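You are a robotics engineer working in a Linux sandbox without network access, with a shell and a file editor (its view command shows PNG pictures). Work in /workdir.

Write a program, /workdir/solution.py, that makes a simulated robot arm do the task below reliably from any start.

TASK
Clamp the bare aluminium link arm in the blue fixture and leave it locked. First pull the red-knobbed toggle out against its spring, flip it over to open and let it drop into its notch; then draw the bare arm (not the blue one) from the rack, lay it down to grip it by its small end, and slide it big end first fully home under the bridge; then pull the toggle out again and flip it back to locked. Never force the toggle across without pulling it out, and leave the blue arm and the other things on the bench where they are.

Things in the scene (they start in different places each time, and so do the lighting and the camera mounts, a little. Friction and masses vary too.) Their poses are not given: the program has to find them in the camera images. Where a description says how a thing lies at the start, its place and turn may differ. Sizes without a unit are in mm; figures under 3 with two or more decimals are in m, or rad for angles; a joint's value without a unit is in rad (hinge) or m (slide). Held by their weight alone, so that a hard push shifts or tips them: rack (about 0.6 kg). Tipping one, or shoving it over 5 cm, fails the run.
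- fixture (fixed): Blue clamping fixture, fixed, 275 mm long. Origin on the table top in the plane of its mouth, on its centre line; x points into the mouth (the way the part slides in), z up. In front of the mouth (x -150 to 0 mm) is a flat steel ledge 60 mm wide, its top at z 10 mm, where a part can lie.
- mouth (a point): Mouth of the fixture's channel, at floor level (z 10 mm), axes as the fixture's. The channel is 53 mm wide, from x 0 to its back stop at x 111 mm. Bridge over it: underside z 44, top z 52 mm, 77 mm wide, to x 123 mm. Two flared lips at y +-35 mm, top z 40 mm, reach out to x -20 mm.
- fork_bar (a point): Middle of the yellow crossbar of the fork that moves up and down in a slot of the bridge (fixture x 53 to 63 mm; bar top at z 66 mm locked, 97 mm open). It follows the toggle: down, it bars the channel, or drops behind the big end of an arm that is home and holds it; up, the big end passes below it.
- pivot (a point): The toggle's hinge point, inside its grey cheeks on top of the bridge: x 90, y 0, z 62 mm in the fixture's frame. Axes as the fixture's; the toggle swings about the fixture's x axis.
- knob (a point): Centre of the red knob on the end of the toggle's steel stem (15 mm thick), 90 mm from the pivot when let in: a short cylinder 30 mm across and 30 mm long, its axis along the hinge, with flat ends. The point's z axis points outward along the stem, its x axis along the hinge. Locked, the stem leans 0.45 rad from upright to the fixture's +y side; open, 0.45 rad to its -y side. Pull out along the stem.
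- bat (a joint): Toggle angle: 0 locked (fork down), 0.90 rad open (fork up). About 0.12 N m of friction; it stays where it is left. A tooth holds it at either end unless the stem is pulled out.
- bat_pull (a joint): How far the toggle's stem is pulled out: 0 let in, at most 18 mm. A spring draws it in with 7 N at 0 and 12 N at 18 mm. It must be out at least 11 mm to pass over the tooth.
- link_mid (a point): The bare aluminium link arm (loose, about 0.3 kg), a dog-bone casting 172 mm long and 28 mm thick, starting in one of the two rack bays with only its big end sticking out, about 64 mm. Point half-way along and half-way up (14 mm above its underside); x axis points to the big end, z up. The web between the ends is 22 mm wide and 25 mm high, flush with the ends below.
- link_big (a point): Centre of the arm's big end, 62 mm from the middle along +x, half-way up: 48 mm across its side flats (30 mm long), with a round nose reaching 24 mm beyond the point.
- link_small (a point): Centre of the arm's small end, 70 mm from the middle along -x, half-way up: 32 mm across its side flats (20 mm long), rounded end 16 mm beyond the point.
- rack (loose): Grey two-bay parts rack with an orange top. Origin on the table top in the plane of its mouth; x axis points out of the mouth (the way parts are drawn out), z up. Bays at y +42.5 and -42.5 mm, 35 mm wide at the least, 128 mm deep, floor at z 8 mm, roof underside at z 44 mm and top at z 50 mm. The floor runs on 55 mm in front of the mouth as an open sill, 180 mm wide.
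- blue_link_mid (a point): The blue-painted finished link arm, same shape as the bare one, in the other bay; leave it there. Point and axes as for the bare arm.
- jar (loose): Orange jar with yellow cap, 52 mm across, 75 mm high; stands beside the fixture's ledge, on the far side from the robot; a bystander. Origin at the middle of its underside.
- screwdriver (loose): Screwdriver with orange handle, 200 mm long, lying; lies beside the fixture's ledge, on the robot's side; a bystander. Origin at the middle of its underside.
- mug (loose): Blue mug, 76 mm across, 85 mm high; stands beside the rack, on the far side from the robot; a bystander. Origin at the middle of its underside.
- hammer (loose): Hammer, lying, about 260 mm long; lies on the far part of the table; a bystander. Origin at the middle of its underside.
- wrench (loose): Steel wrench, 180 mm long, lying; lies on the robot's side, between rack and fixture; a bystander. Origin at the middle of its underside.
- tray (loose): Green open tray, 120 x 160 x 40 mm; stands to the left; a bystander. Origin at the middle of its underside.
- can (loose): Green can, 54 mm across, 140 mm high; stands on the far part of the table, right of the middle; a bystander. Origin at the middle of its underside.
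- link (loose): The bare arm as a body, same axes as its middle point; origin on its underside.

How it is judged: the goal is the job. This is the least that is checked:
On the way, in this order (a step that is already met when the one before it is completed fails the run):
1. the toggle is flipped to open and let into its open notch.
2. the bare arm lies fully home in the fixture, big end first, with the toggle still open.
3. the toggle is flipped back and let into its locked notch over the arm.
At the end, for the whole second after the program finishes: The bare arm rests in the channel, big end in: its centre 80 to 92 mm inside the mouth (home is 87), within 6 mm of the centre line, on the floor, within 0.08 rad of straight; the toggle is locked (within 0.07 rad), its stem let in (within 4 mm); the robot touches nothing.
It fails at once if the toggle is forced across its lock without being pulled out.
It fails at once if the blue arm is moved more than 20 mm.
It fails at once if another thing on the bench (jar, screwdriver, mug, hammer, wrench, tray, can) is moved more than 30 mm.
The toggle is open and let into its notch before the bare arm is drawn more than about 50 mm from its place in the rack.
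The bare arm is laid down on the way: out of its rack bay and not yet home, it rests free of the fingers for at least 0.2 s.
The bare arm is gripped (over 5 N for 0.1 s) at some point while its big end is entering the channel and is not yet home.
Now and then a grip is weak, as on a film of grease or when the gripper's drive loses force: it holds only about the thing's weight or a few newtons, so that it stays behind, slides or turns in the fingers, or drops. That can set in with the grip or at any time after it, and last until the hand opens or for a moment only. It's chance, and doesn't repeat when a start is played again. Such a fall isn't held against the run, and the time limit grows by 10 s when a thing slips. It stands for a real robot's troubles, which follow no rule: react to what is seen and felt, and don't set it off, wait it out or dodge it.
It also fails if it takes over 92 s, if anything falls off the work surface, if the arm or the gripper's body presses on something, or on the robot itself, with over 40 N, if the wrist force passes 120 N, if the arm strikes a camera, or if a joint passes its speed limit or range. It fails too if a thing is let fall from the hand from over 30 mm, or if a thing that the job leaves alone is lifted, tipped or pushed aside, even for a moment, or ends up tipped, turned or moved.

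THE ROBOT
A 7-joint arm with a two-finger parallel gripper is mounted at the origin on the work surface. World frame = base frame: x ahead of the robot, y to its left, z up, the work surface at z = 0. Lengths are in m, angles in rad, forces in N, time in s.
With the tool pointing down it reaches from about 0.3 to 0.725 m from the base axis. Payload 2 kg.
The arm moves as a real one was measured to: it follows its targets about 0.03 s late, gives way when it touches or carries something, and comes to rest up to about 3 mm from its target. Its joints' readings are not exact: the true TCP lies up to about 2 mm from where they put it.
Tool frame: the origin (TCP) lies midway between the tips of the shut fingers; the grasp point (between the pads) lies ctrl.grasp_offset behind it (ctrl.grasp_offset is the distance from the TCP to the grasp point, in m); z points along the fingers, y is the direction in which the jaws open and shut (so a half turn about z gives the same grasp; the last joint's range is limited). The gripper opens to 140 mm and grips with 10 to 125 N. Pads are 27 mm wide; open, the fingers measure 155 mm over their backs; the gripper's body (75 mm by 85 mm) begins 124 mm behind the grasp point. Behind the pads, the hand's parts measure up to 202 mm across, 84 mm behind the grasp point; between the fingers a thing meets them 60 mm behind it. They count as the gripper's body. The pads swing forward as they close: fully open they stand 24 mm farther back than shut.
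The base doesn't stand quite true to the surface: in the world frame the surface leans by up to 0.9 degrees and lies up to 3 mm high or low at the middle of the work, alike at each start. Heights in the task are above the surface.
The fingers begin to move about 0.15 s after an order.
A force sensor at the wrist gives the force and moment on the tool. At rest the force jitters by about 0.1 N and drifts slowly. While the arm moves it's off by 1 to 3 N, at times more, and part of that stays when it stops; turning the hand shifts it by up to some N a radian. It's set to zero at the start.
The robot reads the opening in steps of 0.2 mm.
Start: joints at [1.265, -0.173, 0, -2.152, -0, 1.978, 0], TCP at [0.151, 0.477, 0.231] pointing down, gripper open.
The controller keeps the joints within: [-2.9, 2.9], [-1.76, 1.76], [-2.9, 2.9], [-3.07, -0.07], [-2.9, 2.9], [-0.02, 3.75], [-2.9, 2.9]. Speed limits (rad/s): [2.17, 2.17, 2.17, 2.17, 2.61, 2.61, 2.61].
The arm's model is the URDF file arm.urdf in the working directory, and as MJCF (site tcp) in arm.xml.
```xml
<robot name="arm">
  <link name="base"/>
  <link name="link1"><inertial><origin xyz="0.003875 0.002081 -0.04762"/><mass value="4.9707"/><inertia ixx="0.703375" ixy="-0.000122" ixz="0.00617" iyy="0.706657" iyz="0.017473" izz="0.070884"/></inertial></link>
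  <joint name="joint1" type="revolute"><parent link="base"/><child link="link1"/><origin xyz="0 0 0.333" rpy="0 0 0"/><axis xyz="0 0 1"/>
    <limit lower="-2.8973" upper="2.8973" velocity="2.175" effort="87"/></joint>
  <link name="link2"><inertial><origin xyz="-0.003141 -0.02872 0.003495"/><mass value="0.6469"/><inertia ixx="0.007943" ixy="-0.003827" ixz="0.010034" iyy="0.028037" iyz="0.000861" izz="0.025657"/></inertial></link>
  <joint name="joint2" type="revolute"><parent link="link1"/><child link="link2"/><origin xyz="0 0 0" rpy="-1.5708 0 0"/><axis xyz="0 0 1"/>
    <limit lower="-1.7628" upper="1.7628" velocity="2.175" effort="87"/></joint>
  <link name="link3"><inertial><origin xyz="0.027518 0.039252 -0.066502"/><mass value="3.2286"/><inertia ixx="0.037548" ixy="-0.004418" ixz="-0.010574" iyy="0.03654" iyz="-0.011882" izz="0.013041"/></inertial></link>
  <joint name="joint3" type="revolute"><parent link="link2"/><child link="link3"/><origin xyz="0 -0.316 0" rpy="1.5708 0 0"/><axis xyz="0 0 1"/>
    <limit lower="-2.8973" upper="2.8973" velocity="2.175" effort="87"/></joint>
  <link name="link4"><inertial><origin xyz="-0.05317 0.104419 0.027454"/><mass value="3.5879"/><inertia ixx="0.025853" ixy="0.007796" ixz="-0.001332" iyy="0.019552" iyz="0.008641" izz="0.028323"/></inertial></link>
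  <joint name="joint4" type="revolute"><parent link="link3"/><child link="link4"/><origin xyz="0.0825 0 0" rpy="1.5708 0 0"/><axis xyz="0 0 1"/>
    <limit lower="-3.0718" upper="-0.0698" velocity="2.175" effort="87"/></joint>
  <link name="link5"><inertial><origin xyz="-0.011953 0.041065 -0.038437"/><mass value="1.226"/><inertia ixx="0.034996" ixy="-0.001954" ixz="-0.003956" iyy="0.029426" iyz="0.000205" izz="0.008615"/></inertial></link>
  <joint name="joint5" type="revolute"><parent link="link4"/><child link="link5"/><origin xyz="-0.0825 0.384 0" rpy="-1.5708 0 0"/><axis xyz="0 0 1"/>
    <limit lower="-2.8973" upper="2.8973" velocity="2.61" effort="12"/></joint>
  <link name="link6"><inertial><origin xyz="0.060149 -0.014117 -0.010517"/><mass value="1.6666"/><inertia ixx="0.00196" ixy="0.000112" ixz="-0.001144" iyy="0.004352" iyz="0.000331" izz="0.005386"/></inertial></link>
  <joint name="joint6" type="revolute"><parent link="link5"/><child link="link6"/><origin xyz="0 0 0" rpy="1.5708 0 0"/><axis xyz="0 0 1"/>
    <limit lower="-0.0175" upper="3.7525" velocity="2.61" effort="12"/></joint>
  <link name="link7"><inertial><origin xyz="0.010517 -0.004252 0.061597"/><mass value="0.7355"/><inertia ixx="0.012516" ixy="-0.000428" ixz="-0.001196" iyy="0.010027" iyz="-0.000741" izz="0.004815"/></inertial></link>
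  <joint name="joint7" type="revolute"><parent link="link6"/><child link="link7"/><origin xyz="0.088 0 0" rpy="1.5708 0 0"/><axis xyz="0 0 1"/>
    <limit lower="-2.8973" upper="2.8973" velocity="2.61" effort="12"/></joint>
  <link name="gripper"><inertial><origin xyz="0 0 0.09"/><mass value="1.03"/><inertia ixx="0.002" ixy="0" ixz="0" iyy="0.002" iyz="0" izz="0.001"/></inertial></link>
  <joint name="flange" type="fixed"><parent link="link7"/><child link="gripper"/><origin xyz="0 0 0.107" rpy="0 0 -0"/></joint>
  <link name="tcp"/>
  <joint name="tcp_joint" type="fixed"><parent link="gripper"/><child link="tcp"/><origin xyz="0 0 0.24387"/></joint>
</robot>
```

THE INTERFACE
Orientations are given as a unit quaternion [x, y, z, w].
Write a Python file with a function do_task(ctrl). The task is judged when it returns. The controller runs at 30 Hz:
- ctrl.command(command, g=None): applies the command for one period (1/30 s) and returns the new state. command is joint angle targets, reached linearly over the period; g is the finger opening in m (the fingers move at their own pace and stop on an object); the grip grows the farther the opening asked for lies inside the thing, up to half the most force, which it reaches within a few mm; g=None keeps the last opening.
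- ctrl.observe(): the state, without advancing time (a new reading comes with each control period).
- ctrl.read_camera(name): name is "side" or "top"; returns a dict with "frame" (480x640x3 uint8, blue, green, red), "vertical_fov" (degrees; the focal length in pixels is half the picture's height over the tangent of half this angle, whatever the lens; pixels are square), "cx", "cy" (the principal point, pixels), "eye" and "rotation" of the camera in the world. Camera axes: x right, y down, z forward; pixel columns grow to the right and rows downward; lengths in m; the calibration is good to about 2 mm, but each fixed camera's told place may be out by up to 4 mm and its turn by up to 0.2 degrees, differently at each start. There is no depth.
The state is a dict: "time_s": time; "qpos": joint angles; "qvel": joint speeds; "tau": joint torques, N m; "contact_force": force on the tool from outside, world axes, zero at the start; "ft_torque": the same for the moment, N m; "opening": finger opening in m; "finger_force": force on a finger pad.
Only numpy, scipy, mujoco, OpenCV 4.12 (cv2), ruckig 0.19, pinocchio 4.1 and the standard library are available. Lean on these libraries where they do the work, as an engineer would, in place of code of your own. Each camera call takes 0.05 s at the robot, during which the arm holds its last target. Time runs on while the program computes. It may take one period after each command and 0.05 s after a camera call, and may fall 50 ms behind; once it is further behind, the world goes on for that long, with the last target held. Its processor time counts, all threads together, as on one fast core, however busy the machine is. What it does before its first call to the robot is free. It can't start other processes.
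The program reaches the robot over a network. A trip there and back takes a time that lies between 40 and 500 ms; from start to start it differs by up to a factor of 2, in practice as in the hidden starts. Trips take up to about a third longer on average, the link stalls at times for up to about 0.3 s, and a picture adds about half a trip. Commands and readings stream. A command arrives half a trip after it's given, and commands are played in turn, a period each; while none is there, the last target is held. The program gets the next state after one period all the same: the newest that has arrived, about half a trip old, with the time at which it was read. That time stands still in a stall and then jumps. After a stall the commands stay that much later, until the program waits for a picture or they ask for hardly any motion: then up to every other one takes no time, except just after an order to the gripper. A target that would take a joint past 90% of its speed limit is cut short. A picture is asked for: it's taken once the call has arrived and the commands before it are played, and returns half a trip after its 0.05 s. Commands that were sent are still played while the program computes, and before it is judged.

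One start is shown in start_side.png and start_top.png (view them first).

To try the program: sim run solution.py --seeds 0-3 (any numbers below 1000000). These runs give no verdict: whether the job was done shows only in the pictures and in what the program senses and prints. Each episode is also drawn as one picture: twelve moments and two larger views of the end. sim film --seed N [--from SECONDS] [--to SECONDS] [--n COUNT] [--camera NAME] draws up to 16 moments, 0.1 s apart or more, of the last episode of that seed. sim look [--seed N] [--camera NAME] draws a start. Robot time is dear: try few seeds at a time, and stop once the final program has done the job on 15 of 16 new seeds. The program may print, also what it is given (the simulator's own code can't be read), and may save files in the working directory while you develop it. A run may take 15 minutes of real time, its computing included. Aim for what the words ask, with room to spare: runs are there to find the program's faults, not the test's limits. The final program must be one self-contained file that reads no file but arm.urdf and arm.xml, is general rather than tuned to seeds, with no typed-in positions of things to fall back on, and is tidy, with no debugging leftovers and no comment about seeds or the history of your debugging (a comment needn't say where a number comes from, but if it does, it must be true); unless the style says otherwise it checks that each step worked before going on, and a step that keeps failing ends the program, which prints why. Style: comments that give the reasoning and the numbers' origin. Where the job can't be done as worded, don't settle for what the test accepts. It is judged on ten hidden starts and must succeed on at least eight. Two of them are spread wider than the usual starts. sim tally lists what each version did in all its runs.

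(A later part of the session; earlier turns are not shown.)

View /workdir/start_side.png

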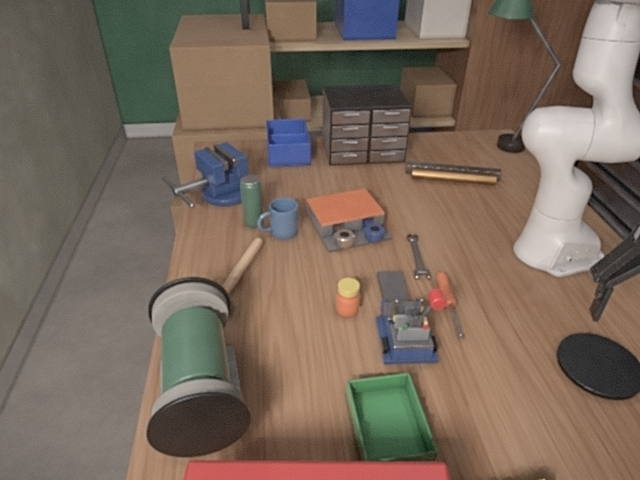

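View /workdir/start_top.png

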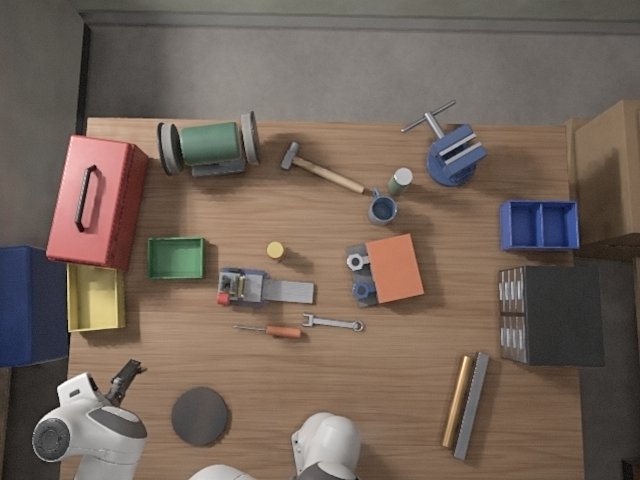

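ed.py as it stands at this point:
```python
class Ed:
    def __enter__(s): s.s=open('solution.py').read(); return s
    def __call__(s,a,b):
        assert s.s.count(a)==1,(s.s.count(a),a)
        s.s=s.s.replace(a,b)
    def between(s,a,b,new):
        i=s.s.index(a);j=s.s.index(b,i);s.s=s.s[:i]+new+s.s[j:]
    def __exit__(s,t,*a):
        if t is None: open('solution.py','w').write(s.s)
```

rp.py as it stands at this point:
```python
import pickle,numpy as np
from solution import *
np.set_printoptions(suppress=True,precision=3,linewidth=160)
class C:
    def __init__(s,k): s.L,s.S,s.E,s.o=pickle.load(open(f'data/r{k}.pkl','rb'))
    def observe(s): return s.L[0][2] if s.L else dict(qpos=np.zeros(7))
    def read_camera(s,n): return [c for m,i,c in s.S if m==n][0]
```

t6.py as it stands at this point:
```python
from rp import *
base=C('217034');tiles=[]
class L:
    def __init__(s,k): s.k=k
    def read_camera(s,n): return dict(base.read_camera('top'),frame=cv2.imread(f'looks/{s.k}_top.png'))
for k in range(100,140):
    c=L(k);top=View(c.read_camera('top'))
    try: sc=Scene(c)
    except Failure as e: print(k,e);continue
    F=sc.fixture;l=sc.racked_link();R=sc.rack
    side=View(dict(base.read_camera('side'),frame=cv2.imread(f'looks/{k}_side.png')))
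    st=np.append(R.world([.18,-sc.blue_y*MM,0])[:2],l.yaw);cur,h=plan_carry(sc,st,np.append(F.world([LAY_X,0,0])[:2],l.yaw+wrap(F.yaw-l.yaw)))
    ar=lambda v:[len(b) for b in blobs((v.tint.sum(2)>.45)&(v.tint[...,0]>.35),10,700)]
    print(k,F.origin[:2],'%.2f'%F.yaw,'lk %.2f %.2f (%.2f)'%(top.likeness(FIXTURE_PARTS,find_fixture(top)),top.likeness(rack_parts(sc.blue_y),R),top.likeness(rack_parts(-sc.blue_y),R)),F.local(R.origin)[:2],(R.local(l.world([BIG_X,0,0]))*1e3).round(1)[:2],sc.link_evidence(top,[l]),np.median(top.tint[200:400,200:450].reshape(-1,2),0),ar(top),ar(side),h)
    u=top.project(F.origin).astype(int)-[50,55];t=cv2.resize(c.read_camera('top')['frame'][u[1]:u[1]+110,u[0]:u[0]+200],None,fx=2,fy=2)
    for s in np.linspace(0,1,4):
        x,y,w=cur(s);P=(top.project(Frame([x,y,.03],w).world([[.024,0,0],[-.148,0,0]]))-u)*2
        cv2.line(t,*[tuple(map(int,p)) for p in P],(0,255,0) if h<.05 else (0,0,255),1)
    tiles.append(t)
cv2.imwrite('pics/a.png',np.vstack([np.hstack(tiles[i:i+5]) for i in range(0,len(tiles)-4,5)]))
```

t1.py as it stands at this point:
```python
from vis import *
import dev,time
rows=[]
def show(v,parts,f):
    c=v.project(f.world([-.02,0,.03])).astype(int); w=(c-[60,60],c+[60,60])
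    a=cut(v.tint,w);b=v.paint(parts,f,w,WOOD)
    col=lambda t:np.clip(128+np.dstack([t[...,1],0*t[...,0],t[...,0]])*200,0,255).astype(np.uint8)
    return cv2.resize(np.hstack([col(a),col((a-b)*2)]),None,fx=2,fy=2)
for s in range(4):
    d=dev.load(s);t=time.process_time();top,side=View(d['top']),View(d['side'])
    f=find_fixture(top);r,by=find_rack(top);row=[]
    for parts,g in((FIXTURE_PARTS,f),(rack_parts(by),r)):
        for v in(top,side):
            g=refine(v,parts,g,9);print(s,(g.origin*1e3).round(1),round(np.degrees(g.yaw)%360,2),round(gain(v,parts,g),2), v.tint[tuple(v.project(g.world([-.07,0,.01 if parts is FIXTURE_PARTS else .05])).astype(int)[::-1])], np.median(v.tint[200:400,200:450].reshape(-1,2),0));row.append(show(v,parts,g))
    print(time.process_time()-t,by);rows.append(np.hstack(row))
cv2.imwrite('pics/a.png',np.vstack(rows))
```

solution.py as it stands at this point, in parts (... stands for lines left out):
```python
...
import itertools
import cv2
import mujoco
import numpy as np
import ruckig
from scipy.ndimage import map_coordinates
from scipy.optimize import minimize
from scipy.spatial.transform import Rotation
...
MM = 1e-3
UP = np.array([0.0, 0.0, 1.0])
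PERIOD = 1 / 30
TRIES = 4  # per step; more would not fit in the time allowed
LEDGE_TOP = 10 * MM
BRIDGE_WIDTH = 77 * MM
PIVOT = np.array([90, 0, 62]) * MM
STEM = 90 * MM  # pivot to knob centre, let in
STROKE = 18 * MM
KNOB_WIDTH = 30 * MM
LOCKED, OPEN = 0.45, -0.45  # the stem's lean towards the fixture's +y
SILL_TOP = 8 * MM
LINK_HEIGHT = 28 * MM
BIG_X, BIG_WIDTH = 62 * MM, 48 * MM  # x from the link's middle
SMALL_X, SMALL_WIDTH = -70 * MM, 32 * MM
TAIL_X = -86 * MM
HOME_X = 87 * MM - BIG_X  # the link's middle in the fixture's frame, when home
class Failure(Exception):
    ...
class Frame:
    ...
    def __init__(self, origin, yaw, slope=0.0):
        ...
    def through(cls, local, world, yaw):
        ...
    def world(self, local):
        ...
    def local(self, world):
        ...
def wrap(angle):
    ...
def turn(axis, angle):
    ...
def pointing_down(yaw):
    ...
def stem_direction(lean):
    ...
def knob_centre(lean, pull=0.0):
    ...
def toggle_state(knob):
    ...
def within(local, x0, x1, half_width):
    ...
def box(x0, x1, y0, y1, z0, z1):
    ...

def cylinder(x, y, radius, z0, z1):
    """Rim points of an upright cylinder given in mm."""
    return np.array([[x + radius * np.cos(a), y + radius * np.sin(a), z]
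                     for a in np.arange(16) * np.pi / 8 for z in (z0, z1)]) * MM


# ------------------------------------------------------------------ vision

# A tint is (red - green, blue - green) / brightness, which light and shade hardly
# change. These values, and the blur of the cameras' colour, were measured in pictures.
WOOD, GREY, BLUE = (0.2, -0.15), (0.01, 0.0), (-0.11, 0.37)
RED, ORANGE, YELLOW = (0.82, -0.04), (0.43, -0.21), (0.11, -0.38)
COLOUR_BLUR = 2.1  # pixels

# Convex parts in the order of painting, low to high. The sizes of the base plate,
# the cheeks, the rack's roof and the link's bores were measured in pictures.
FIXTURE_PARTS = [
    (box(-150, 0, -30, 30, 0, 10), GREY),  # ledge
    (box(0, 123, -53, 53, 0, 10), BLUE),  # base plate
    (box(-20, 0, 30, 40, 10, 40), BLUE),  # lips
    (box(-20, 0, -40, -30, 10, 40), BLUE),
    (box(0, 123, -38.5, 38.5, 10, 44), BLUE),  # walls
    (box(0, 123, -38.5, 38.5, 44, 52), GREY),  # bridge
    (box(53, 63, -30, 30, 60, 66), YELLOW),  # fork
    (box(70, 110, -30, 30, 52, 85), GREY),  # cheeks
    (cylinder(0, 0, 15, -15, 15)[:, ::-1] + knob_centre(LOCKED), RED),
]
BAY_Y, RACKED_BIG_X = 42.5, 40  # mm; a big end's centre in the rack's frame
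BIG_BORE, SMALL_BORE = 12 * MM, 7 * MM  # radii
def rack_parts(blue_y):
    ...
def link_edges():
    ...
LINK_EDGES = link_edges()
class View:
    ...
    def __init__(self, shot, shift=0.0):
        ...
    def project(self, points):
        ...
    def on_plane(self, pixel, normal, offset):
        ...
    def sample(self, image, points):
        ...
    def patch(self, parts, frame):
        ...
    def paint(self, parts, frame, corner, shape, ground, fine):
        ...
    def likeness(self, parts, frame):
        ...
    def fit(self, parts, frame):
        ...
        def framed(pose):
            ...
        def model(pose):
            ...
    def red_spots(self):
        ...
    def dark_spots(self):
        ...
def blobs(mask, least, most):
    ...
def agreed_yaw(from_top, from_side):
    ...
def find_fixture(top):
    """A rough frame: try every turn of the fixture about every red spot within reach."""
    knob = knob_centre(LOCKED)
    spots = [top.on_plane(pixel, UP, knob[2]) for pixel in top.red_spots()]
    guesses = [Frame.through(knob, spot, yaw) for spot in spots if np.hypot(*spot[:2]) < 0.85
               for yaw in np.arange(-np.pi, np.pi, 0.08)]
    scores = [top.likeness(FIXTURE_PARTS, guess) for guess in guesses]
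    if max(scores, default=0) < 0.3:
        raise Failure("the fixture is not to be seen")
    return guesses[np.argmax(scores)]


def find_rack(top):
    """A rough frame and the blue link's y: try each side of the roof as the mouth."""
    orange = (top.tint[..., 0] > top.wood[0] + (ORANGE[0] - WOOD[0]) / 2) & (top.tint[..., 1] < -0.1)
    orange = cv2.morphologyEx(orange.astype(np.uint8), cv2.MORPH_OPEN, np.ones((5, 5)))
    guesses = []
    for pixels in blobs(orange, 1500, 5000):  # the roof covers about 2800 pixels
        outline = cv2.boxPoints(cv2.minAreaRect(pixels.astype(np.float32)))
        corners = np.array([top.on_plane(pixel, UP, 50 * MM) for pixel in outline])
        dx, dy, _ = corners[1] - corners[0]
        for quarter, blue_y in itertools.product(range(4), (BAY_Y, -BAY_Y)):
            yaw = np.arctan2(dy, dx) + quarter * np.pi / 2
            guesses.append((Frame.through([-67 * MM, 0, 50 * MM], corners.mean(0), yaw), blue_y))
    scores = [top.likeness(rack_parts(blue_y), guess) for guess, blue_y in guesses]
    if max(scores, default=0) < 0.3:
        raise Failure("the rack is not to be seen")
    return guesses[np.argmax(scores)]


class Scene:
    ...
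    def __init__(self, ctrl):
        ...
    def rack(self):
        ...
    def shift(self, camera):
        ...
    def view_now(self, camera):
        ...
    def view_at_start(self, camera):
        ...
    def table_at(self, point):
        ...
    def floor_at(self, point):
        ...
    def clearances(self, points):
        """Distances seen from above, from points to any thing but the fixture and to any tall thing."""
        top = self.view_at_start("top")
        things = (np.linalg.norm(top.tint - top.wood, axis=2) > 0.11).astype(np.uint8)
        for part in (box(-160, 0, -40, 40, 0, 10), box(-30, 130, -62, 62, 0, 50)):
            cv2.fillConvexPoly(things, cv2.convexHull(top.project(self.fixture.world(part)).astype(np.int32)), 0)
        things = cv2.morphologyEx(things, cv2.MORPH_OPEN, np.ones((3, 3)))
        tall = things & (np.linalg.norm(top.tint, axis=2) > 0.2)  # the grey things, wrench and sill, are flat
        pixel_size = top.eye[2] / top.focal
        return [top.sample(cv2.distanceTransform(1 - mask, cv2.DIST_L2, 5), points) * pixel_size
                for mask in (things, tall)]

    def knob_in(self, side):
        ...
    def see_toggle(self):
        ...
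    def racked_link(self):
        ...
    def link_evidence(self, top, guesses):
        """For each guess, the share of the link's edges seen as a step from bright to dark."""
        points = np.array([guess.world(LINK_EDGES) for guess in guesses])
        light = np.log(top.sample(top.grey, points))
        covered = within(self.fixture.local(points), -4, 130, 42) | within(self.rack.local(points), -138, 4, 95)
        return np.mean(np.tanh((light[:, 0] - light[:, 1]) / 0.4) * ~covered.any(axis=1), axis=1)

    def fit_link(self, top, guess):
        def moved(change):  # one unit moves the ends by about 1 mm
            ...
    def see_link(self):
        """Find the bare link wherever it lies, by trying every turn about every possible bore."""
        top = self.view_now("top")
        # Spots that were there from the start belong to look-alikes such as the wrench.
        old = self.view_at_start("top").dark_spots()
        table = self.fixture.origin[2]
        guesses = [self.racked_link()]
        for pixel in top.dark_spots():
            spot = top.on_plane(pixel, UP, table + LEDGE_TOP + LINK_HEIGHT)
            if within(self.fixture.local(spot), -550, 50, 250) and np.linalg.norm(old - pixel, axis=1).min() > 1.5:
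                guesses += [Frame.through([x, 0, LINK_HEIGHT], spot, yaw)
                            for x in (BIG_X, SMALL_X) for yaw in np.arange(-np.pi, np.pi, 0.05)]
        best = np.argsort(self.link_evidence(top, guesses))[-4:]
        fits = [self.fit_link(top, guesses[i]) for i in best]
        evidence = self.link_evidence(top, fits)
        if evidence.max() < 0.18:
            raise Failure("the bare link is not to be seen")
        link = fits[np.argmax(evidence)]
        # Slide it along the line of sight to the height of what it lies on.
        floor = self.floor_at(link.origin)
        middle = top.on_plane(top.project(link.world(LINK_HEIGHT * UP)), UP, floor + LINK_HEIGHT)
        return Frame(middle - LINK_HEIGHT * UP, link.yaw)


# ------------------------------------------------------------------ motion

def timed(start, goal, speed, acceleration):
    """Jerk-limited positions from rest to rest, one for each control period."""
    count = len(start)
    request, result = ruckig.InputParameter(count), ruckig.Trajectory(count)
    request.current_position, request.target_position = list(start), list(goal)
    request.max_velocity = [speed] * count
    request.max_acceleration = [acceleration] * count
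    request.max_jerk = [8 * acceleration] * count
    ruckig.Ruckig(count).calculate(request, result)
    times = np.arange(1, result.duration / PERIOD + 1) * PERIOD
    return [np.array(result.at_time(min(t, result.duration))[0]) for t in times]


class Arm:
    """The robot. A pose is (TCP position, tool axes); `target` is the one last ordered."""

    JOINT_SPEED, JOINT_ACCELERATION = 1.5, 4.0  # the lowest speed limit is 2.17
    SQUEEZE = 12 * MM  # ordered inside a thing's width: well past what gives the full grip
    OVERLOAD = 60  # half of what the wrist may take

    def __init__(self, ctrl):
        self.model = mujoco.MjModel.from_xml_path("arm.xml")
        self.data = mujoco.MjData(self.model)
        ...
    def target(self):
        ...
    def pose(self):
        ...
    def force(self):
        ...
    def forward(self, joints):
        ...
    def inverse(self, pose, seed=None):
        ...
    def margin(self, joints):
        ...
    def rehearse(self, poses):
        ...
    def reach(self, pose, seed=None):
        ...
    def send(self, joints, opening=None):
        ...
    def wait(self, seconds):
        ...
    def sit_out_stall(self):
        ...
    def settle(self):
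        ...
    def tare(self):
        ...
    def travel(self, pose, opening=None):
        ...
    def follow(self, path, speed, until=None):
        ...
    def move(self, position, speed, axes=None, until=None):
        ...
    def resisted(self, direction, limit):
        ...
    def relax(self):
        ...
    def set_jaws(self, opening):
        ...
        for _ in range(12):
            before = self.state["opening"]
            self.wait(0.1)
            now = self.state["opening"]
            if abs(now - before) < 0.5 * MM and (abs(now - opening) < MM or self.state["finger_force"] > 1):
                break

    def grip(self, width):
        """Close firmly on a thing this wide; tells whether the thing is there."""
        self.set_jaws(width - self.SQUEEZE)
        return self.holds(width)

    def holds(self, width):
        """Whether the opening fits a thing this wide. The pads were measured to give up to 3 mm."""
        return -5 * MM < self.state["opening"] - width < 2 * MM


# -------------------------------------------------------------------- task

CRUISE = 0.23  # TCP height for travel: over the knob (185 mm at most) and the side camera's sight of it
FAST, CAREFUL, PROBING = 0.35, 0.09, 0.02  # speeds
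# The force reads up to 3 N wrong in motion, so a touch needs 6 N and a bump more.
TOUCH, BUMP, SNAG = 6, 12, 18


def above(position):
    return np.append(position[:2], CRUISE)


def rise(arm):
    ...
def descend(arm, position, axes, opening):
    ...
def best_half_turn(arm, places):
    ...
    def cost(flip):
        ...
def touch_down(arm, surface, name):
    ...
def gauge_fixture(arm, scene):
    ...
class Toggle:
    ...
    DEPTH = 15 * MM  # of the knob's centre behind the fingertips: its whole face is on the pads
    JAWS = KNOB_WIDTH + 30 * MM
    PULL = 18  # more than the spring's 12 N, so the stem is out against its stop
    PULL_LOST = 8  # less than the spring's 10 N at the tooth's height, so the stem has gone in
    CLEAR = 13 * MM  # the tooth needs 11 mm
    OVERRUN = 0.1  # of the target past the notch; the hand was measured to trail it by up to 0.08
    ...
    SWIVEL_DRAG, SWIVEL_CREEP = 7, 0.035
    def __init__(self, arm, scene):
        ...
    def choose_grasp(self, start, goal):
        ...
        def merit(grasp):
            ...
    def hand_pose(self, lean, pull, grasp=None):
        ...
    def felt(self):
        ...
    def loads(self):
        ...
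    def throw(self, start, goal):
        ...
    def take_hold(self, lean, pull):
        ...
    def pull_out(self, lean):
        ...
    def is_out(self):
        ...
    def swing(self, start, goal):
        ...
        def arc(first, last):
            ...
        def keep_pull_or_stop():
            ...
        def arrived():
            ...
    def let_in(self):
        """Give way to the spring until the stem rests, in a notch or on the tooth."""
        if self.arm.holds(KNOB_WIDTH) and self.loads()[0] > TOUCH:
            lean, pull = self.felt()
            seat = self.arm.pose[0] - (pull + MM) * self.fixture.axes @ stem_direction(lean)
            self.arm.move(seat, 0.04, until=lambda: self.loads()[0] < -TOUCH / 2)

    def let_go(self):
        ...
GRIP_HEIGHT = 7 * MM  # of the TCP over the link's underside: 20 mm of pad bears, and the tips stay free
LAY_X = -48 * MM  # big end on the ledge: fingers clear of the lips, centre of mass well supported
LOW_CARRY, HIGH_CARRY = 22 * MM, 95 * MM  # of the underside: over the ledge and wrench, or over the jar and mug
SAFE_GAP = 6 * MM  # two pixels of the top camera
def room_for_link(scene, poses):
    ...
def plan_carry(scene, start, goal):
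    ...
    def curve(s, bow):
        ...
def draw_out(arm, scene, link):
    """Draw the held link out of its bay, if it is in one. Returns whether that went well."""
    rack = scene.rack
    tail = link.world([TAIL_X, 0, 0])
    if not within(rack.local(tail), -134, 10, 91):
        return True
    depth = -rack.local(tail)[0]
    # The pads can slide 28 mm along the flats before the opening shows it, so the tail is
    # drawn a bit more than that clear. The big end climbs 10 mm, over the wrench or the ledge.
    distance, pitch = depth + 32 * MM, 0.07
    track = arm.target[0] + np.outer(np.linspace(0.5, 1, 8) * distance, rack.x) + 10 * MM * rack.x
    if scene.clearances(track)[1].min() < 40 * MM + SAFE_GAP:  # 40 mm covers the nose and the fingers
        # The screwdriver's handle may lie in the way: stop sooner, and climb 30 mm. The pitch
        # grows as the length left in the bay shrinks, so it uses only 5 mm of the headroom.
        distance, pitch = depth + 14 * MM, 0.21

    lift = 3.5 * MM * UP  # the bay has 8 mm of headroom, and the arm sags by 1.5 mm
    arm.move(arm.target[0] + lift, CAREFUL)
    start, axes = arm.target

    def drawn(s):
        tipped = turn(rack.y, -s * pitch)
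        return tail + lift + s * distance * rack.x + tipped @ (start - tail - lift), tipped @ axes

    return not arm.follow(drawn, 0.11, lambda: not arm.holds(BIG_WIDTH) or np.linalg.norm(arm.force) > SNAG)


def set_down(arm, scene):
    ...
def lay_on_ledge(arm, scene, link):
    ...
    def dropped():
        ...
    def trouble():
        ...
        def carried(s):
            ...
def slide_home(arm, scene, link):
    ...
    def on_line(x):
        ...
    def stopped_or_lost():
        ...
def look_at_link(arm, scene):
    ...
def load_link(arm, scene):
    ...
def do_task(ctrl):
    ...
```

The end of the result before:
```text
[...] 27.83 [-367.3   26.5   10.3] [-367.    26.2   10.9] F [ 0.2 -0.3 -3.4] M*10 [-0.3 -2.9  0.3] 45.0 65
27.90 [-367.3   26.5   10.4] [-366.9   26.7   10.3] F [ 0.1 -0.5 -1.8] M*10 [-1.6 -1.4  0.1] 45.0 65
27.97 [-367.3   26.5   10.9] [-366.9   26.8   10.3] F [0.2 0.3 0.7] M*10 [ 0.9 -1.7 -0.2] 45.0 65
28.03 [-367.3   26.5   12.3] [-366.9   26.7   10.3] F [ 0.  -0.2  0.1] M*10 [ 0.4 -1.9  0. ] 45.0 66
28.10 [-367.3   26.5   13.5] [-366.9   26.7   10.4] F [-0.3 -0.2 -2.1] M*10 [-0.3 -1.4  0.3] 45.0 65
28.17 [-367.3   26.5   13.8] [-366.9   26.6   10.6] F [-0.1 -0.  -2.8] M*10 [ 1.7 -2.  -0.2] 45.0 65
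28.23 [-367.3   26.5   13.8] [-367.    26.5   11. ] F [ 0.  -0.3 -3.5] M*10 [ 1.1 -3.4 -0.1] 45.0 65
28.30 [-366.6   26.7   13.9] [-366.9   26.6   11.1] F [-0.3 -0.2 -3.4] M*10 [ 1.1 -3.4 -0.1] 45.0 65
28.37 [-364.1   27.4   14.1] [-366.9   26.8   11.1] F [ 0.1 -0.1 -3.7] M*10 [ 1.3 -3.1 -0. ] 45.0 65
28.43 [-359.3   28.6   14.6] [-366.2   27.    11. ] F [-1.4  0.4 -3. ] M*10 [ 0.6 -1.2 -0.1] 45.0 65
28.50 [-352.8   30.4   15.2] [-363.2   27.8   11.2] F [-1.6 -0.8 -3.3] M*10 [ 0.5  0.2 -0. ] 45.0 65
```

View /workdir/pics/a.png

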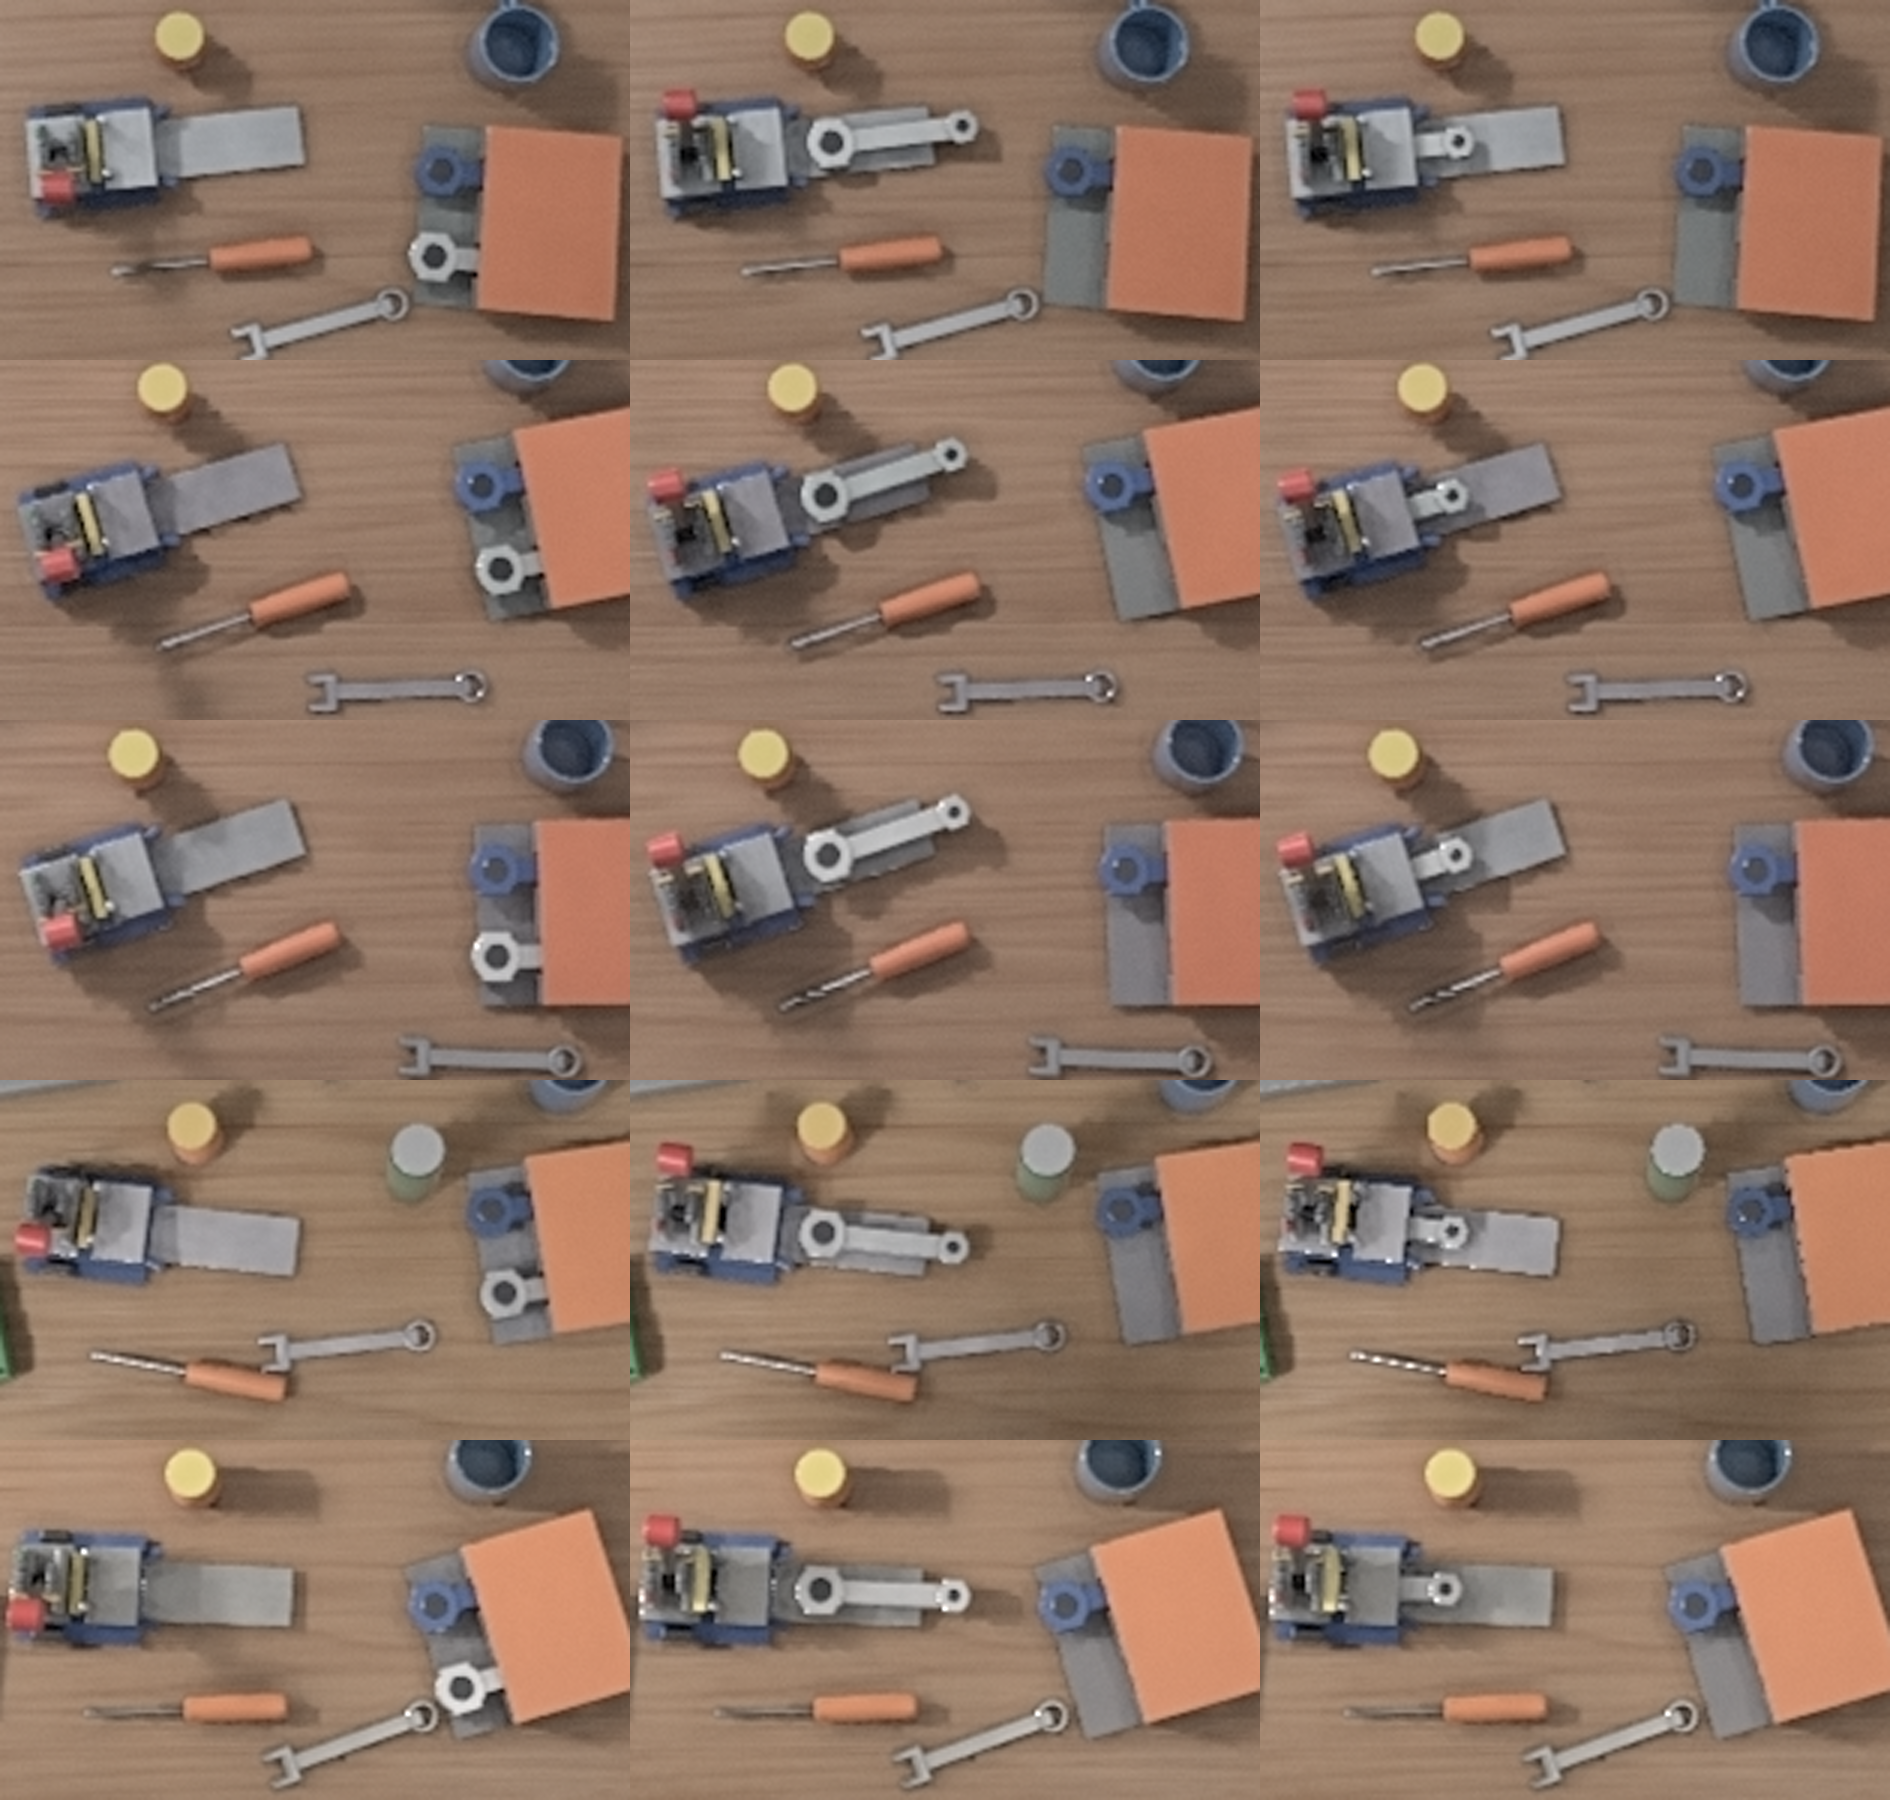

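```bash
cd /workdir; for s in $(seq 140 279); do f=$(sim look --seed $s --camera top | sed 's/picture: //'); mv $f looks/${s}_top.png; done
python3 - <<'E'
from ed import Ed
with Ed() as r:
    r('''    JOINT_SPEED, JOINT_ACCELERATION = 1.5, 4.0  # the lowest speed limit is 2.17
''','''    # The lowest speed limit is 2.17, and after a network stall a joint was seen to run 1.46 times as fast as ordered.
    JOINT_SPEED, JOINT_ACCELERATION = 1.15, 5.0
''')
    r.between("    def grip(self","# ------------------------------------------------------------------","""    def grip(self, width):
        \"\"\"Close firmly on a thing this wide, afresh if the grip feels weak; tells whether it is held.\"\"\"
        self.set_jaws(width - self.SQUEEZE)
        if self.spans(width) and not self.holds(width):
            self.set_jaws(width + self.SQUEEZE)
            self.set_jaws(width - self.SQUEEZE)
        return self.holds(width)

    def spans(self, width):
        \"\"\"Whether the opening fits a thing this wide. The pads were measured to give 3 mm.\"\"\"
        return -5.5 * MM < self.state["opening"] - width < 2 * MM

    def holds(self, width):
        return self.spans(width) and self.state["finger_force"] > 20  # a sound grip measured 40 to 67


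""")
    r("the arm sags by 1.5 mm","the soft arm was measured to rise 2.5 mm less")
    r("lift = 3.5 * MM","lift = 4.5 * MM")
    r('''            seat = self.arm.pose[0] - (pull + MM) * self.fixture.axes @ stem_direction(lean)
''','''            # Aiming 1.5 mm outward keeps the toggle against its end while the tooth goes in.
            aside = 1.5 * MM * stem_direction(lean + np.copysign(np.pi / 2, lean))
            seat = self.arm.pose[0] + self.fixture.axes @ (aside - min(pull + MM, STROKE) * stem_direction(lean))
''')
    r("        tall = things & (np.linalg.norm(top.tint, axis=2) > 0.2)  # the grey things, wrench and sill, are flat\n",
'''        # The flat things, wrench and sill, are grey: tall is what is no blend of grey and wood.
        blend = np.clip(top.tint @ top.wood / (top.wood @ top.wood), 0, 1)[..., None] * top.wood
        tall = things & (np.linalg.norm(top.tint - blend, axis=2) > 0.11)
''')
    r('''        """For each guess, the share of the link's edges seen as a step from bright to dark."""''','''        """For each guess: edges seen as a step from bright to dark count for it, missing ones against."""''')
    r("np.mean(np.tanh((light[:, 0] - light[:, 1]) / 0.4) * ~","np.mean((np.tanh((light[:, 0] - light[:, 1]) / 0.4) - 0.3) * ~")
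    r("evidence.max() < 0.18","evidence.max() < 0.07")
    r('''    if max(scores, default=0) < 0.3:
        raise Failure("the fixture''','''    if max(scores, default=0) < LIKE_ENOUGH:
        raise Failure("the fixture''')
    r("default=0) < 0.3","default=0) < LIKE_ENOUGH")
    r("COLOUR_BLUR = 2.1  # pixels\n","COLOUR_BLUR = 2.1  # pixels\nLIKE_ENOUGH = 0.6  # the true fixture and rack score about 0.9\n")
E
cat > t7.py <<'E'
from rp import *
import glob
for f in sorted(glob.glob('data/r*.pkl')):
    c=C(f[6:12]);sc=Scene(c);sc.fixture=Frame(c.o,sc.fixture.yaw,.012);o=[]
    for s in [s for n,i,s in c.S if n=='top'][:-1]:
        c.read_camera=lambda n:s;l=sc.see_link();o.append('%s %.2f e%.2f'%((sc.fixture.local(l.origin)[:2]*1e3).round(1),wrap(l.yaw-sc.fixture.yaw),sc.link_evidence(sc.view_now('top'),[l])[0]))
    print(f,*o,sep=' | ')
E
cat > t8.py <<'E'
from rp import *
base=C('217034');res=[]
class L:
    def __init__(s,k): s.k=k
    def read_camera(s,n): return dict(base.read_camera('top'),frame=cv2.imread(f'looks/{s.k}_top.png'))
for k in range(100,280):
    c=L(k);top=View(c.read_camera('top'))
    try: sc=Scene(c)
    except Failure as e: print(k,e);continue
    F=sc.fixture;l=sc.racked_link();R=sc.rack
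    lk=top.likeness(FIXTURE_PARTS,F),top.likeness(rack_parts(sc.blue_y),R)
    if min(lk)<.88: print(k,lk)
    tr=R.world([[x,-sc.blue_y*MM,.02] for x in np.linspace(.11,.18,8)])
    d=9
    for b in blobs((top.tint[...,0]<-.06)&(top.tint[...,1]<-.1),15,400):
        p=np.array([R.local(top.on_plane(q,UP,.07)) for q in b]).mean(0);d=min(d,np.hypot(p[0]-np.clip(p[0],.04,.18),p[1]+sc.blue_y*MM))
    st=np.append(tr[-1,:2],l.yaw);cur,h=plan_carry(sc,st,np.append(F.world([LAY_X,0,0])[:2],l.yaw+wrap(F.yaw-l.yaw)))
    u=top.project(F.origin).astype(int)-[40,80];t=cv2.resize(c.read_camera('top')['frame'][u[1]:u[1]+150,u[0]:u[0]+200],None,fx=2,fy=2)
    for s in np.linspace(0,1,4):
        x,y,w=cur(s);P=(top.project(Frame([x,y,.03],w).world([[.024,0,0],[-.148,0,0]]))-u)*2
        cv2.line(t,*[tuple(map(int,p)) for p in P],(0,255,0) if h<.05 else (0,0,255),1)
    cv2.putText(t,str(k),(5,20),0,.6,(255,255,255))
    res.append((k,d,sc.clearances(tr)[1].min(),h,t,F.origin[0],F.local(R.origin)[0]))
a=sorted(res,key=lambda r:r[1])[:5];b=sorted(res,key=lambda r:r[2])[:15]
print([(r[0],round(r[1],3)) for r in a],[(r[0],round(float(r[2]),3)) for r in b],np.mean([r[3]>.05 for r in res]),np.percentile([r[5:] for r in res],[0,100],axis=0))
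T=[r[4] for r in a+b];cv2.imwrite('pics/a.png',np.vstack([np.hstack(T[i:i+5]) for i in range(0,20,5)]))
E
OMP_NUM_THREADS=1 python3 t7.py; OMP_NUM_THREADS=1 python3 t8.py
```

View /workdir/pics/a.png

```text
data/r217034.pkl | [-376.2    4. ] -0.23 e0.25 | [-111.     0.1] 0.00 e0.61 | [21.5 -0.7] -0.02 e0.25 | [25.1  1.6] 0.01 e0.25
data/r247543.pkl | [-352.9 -160.6] 0.02 e0.24 | [-110.7    0.6] -0.00 e0.58 | [25.1  0.2] 0.01 e0.26
data/r320615.pkl | [-425.9   10.5] 0.26 e0.22 | [-109.4    1.5] -0.00 e0.56 | [23.7  1.2] 0.02 e0.25
data/r385095.pkl | [-325.2  148.3] -0.17 e0.26 | [-110.     0.2] 0.01 e0.59 | [24.6 -0.3] -0.01 e0.24
data/r490133.pkl | [-376.9  167.8] -0.10 e0.25 | [-109.9    0.5] 0.01 e0.61 | [25.   0.2] -0.01 e0.25
data/r509576.pkl | [-410.9   36.6] -0.05 e0.24 | [-109.7    0.8] 0.00 e0.59 | [25.   1.8] 0.04 e0.25
data/r520133.pkl | [-353.2  209. ] -0.32 e0.26 | [-109.4    0.2] 0.00 e0.61 | [24.7 -0.9] -0.01 e0.26
data/r572486.pkl | [-345.9 -197. ] 0.34 e0.22 | [-109.9    0.7] -0.00 e0.56 | [25.6 -0.2] -0.00 e0.23
data/r612453.pkl | [-345.4   77.6] -0.27 e0.25 | [-110.1    1.6] -0.00 e0.59 | [24.2 -0. ] -0.00 e0.25
data/r787207.pkl | [-379.3   67. ] 0.32 e0.25 | [-112.3    1.4] 0.00 e0.60 | [25.3  0.9] 0.01 e0.26
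151 the fixture is not to be seen
173 (np.float64(0.8754528487497266), np.float64(0.95755387320077))
177 (np.float64(0.8225364078956046), np.float64(0.9701705033471516))
190 (np.float64(0.8323605518072126), np.float64(0.9642239157436406))
219 (np.float64(0.8577022440735689), np.float64(0.9556172616403642))
221 the fixture is not to be seen
273 (np.float64(0.8642997762628527), np.float64(0.9107680631966091))
[(205, np.float64(0.121)), (181, np.float64(0.123)), (145, np.float64(0.138)), (263, np.float64(0.152)), (167, np.float64(0.164))] [(106, 0.0), (219, 0.0), (274, 0.005), (220, 0.008), (163, 0.019), (135, 0.023), (178, 0.023), (140, 0.027), (134, 0.027), (198, 0.027), (170, 0.03), (201, 0.032), (124, 0.036), (153, 0.039), (216, 0.041)] 0.10674157303370786 [[ 0.409 -0.443]
 [ 0.654 -0.285]]
```

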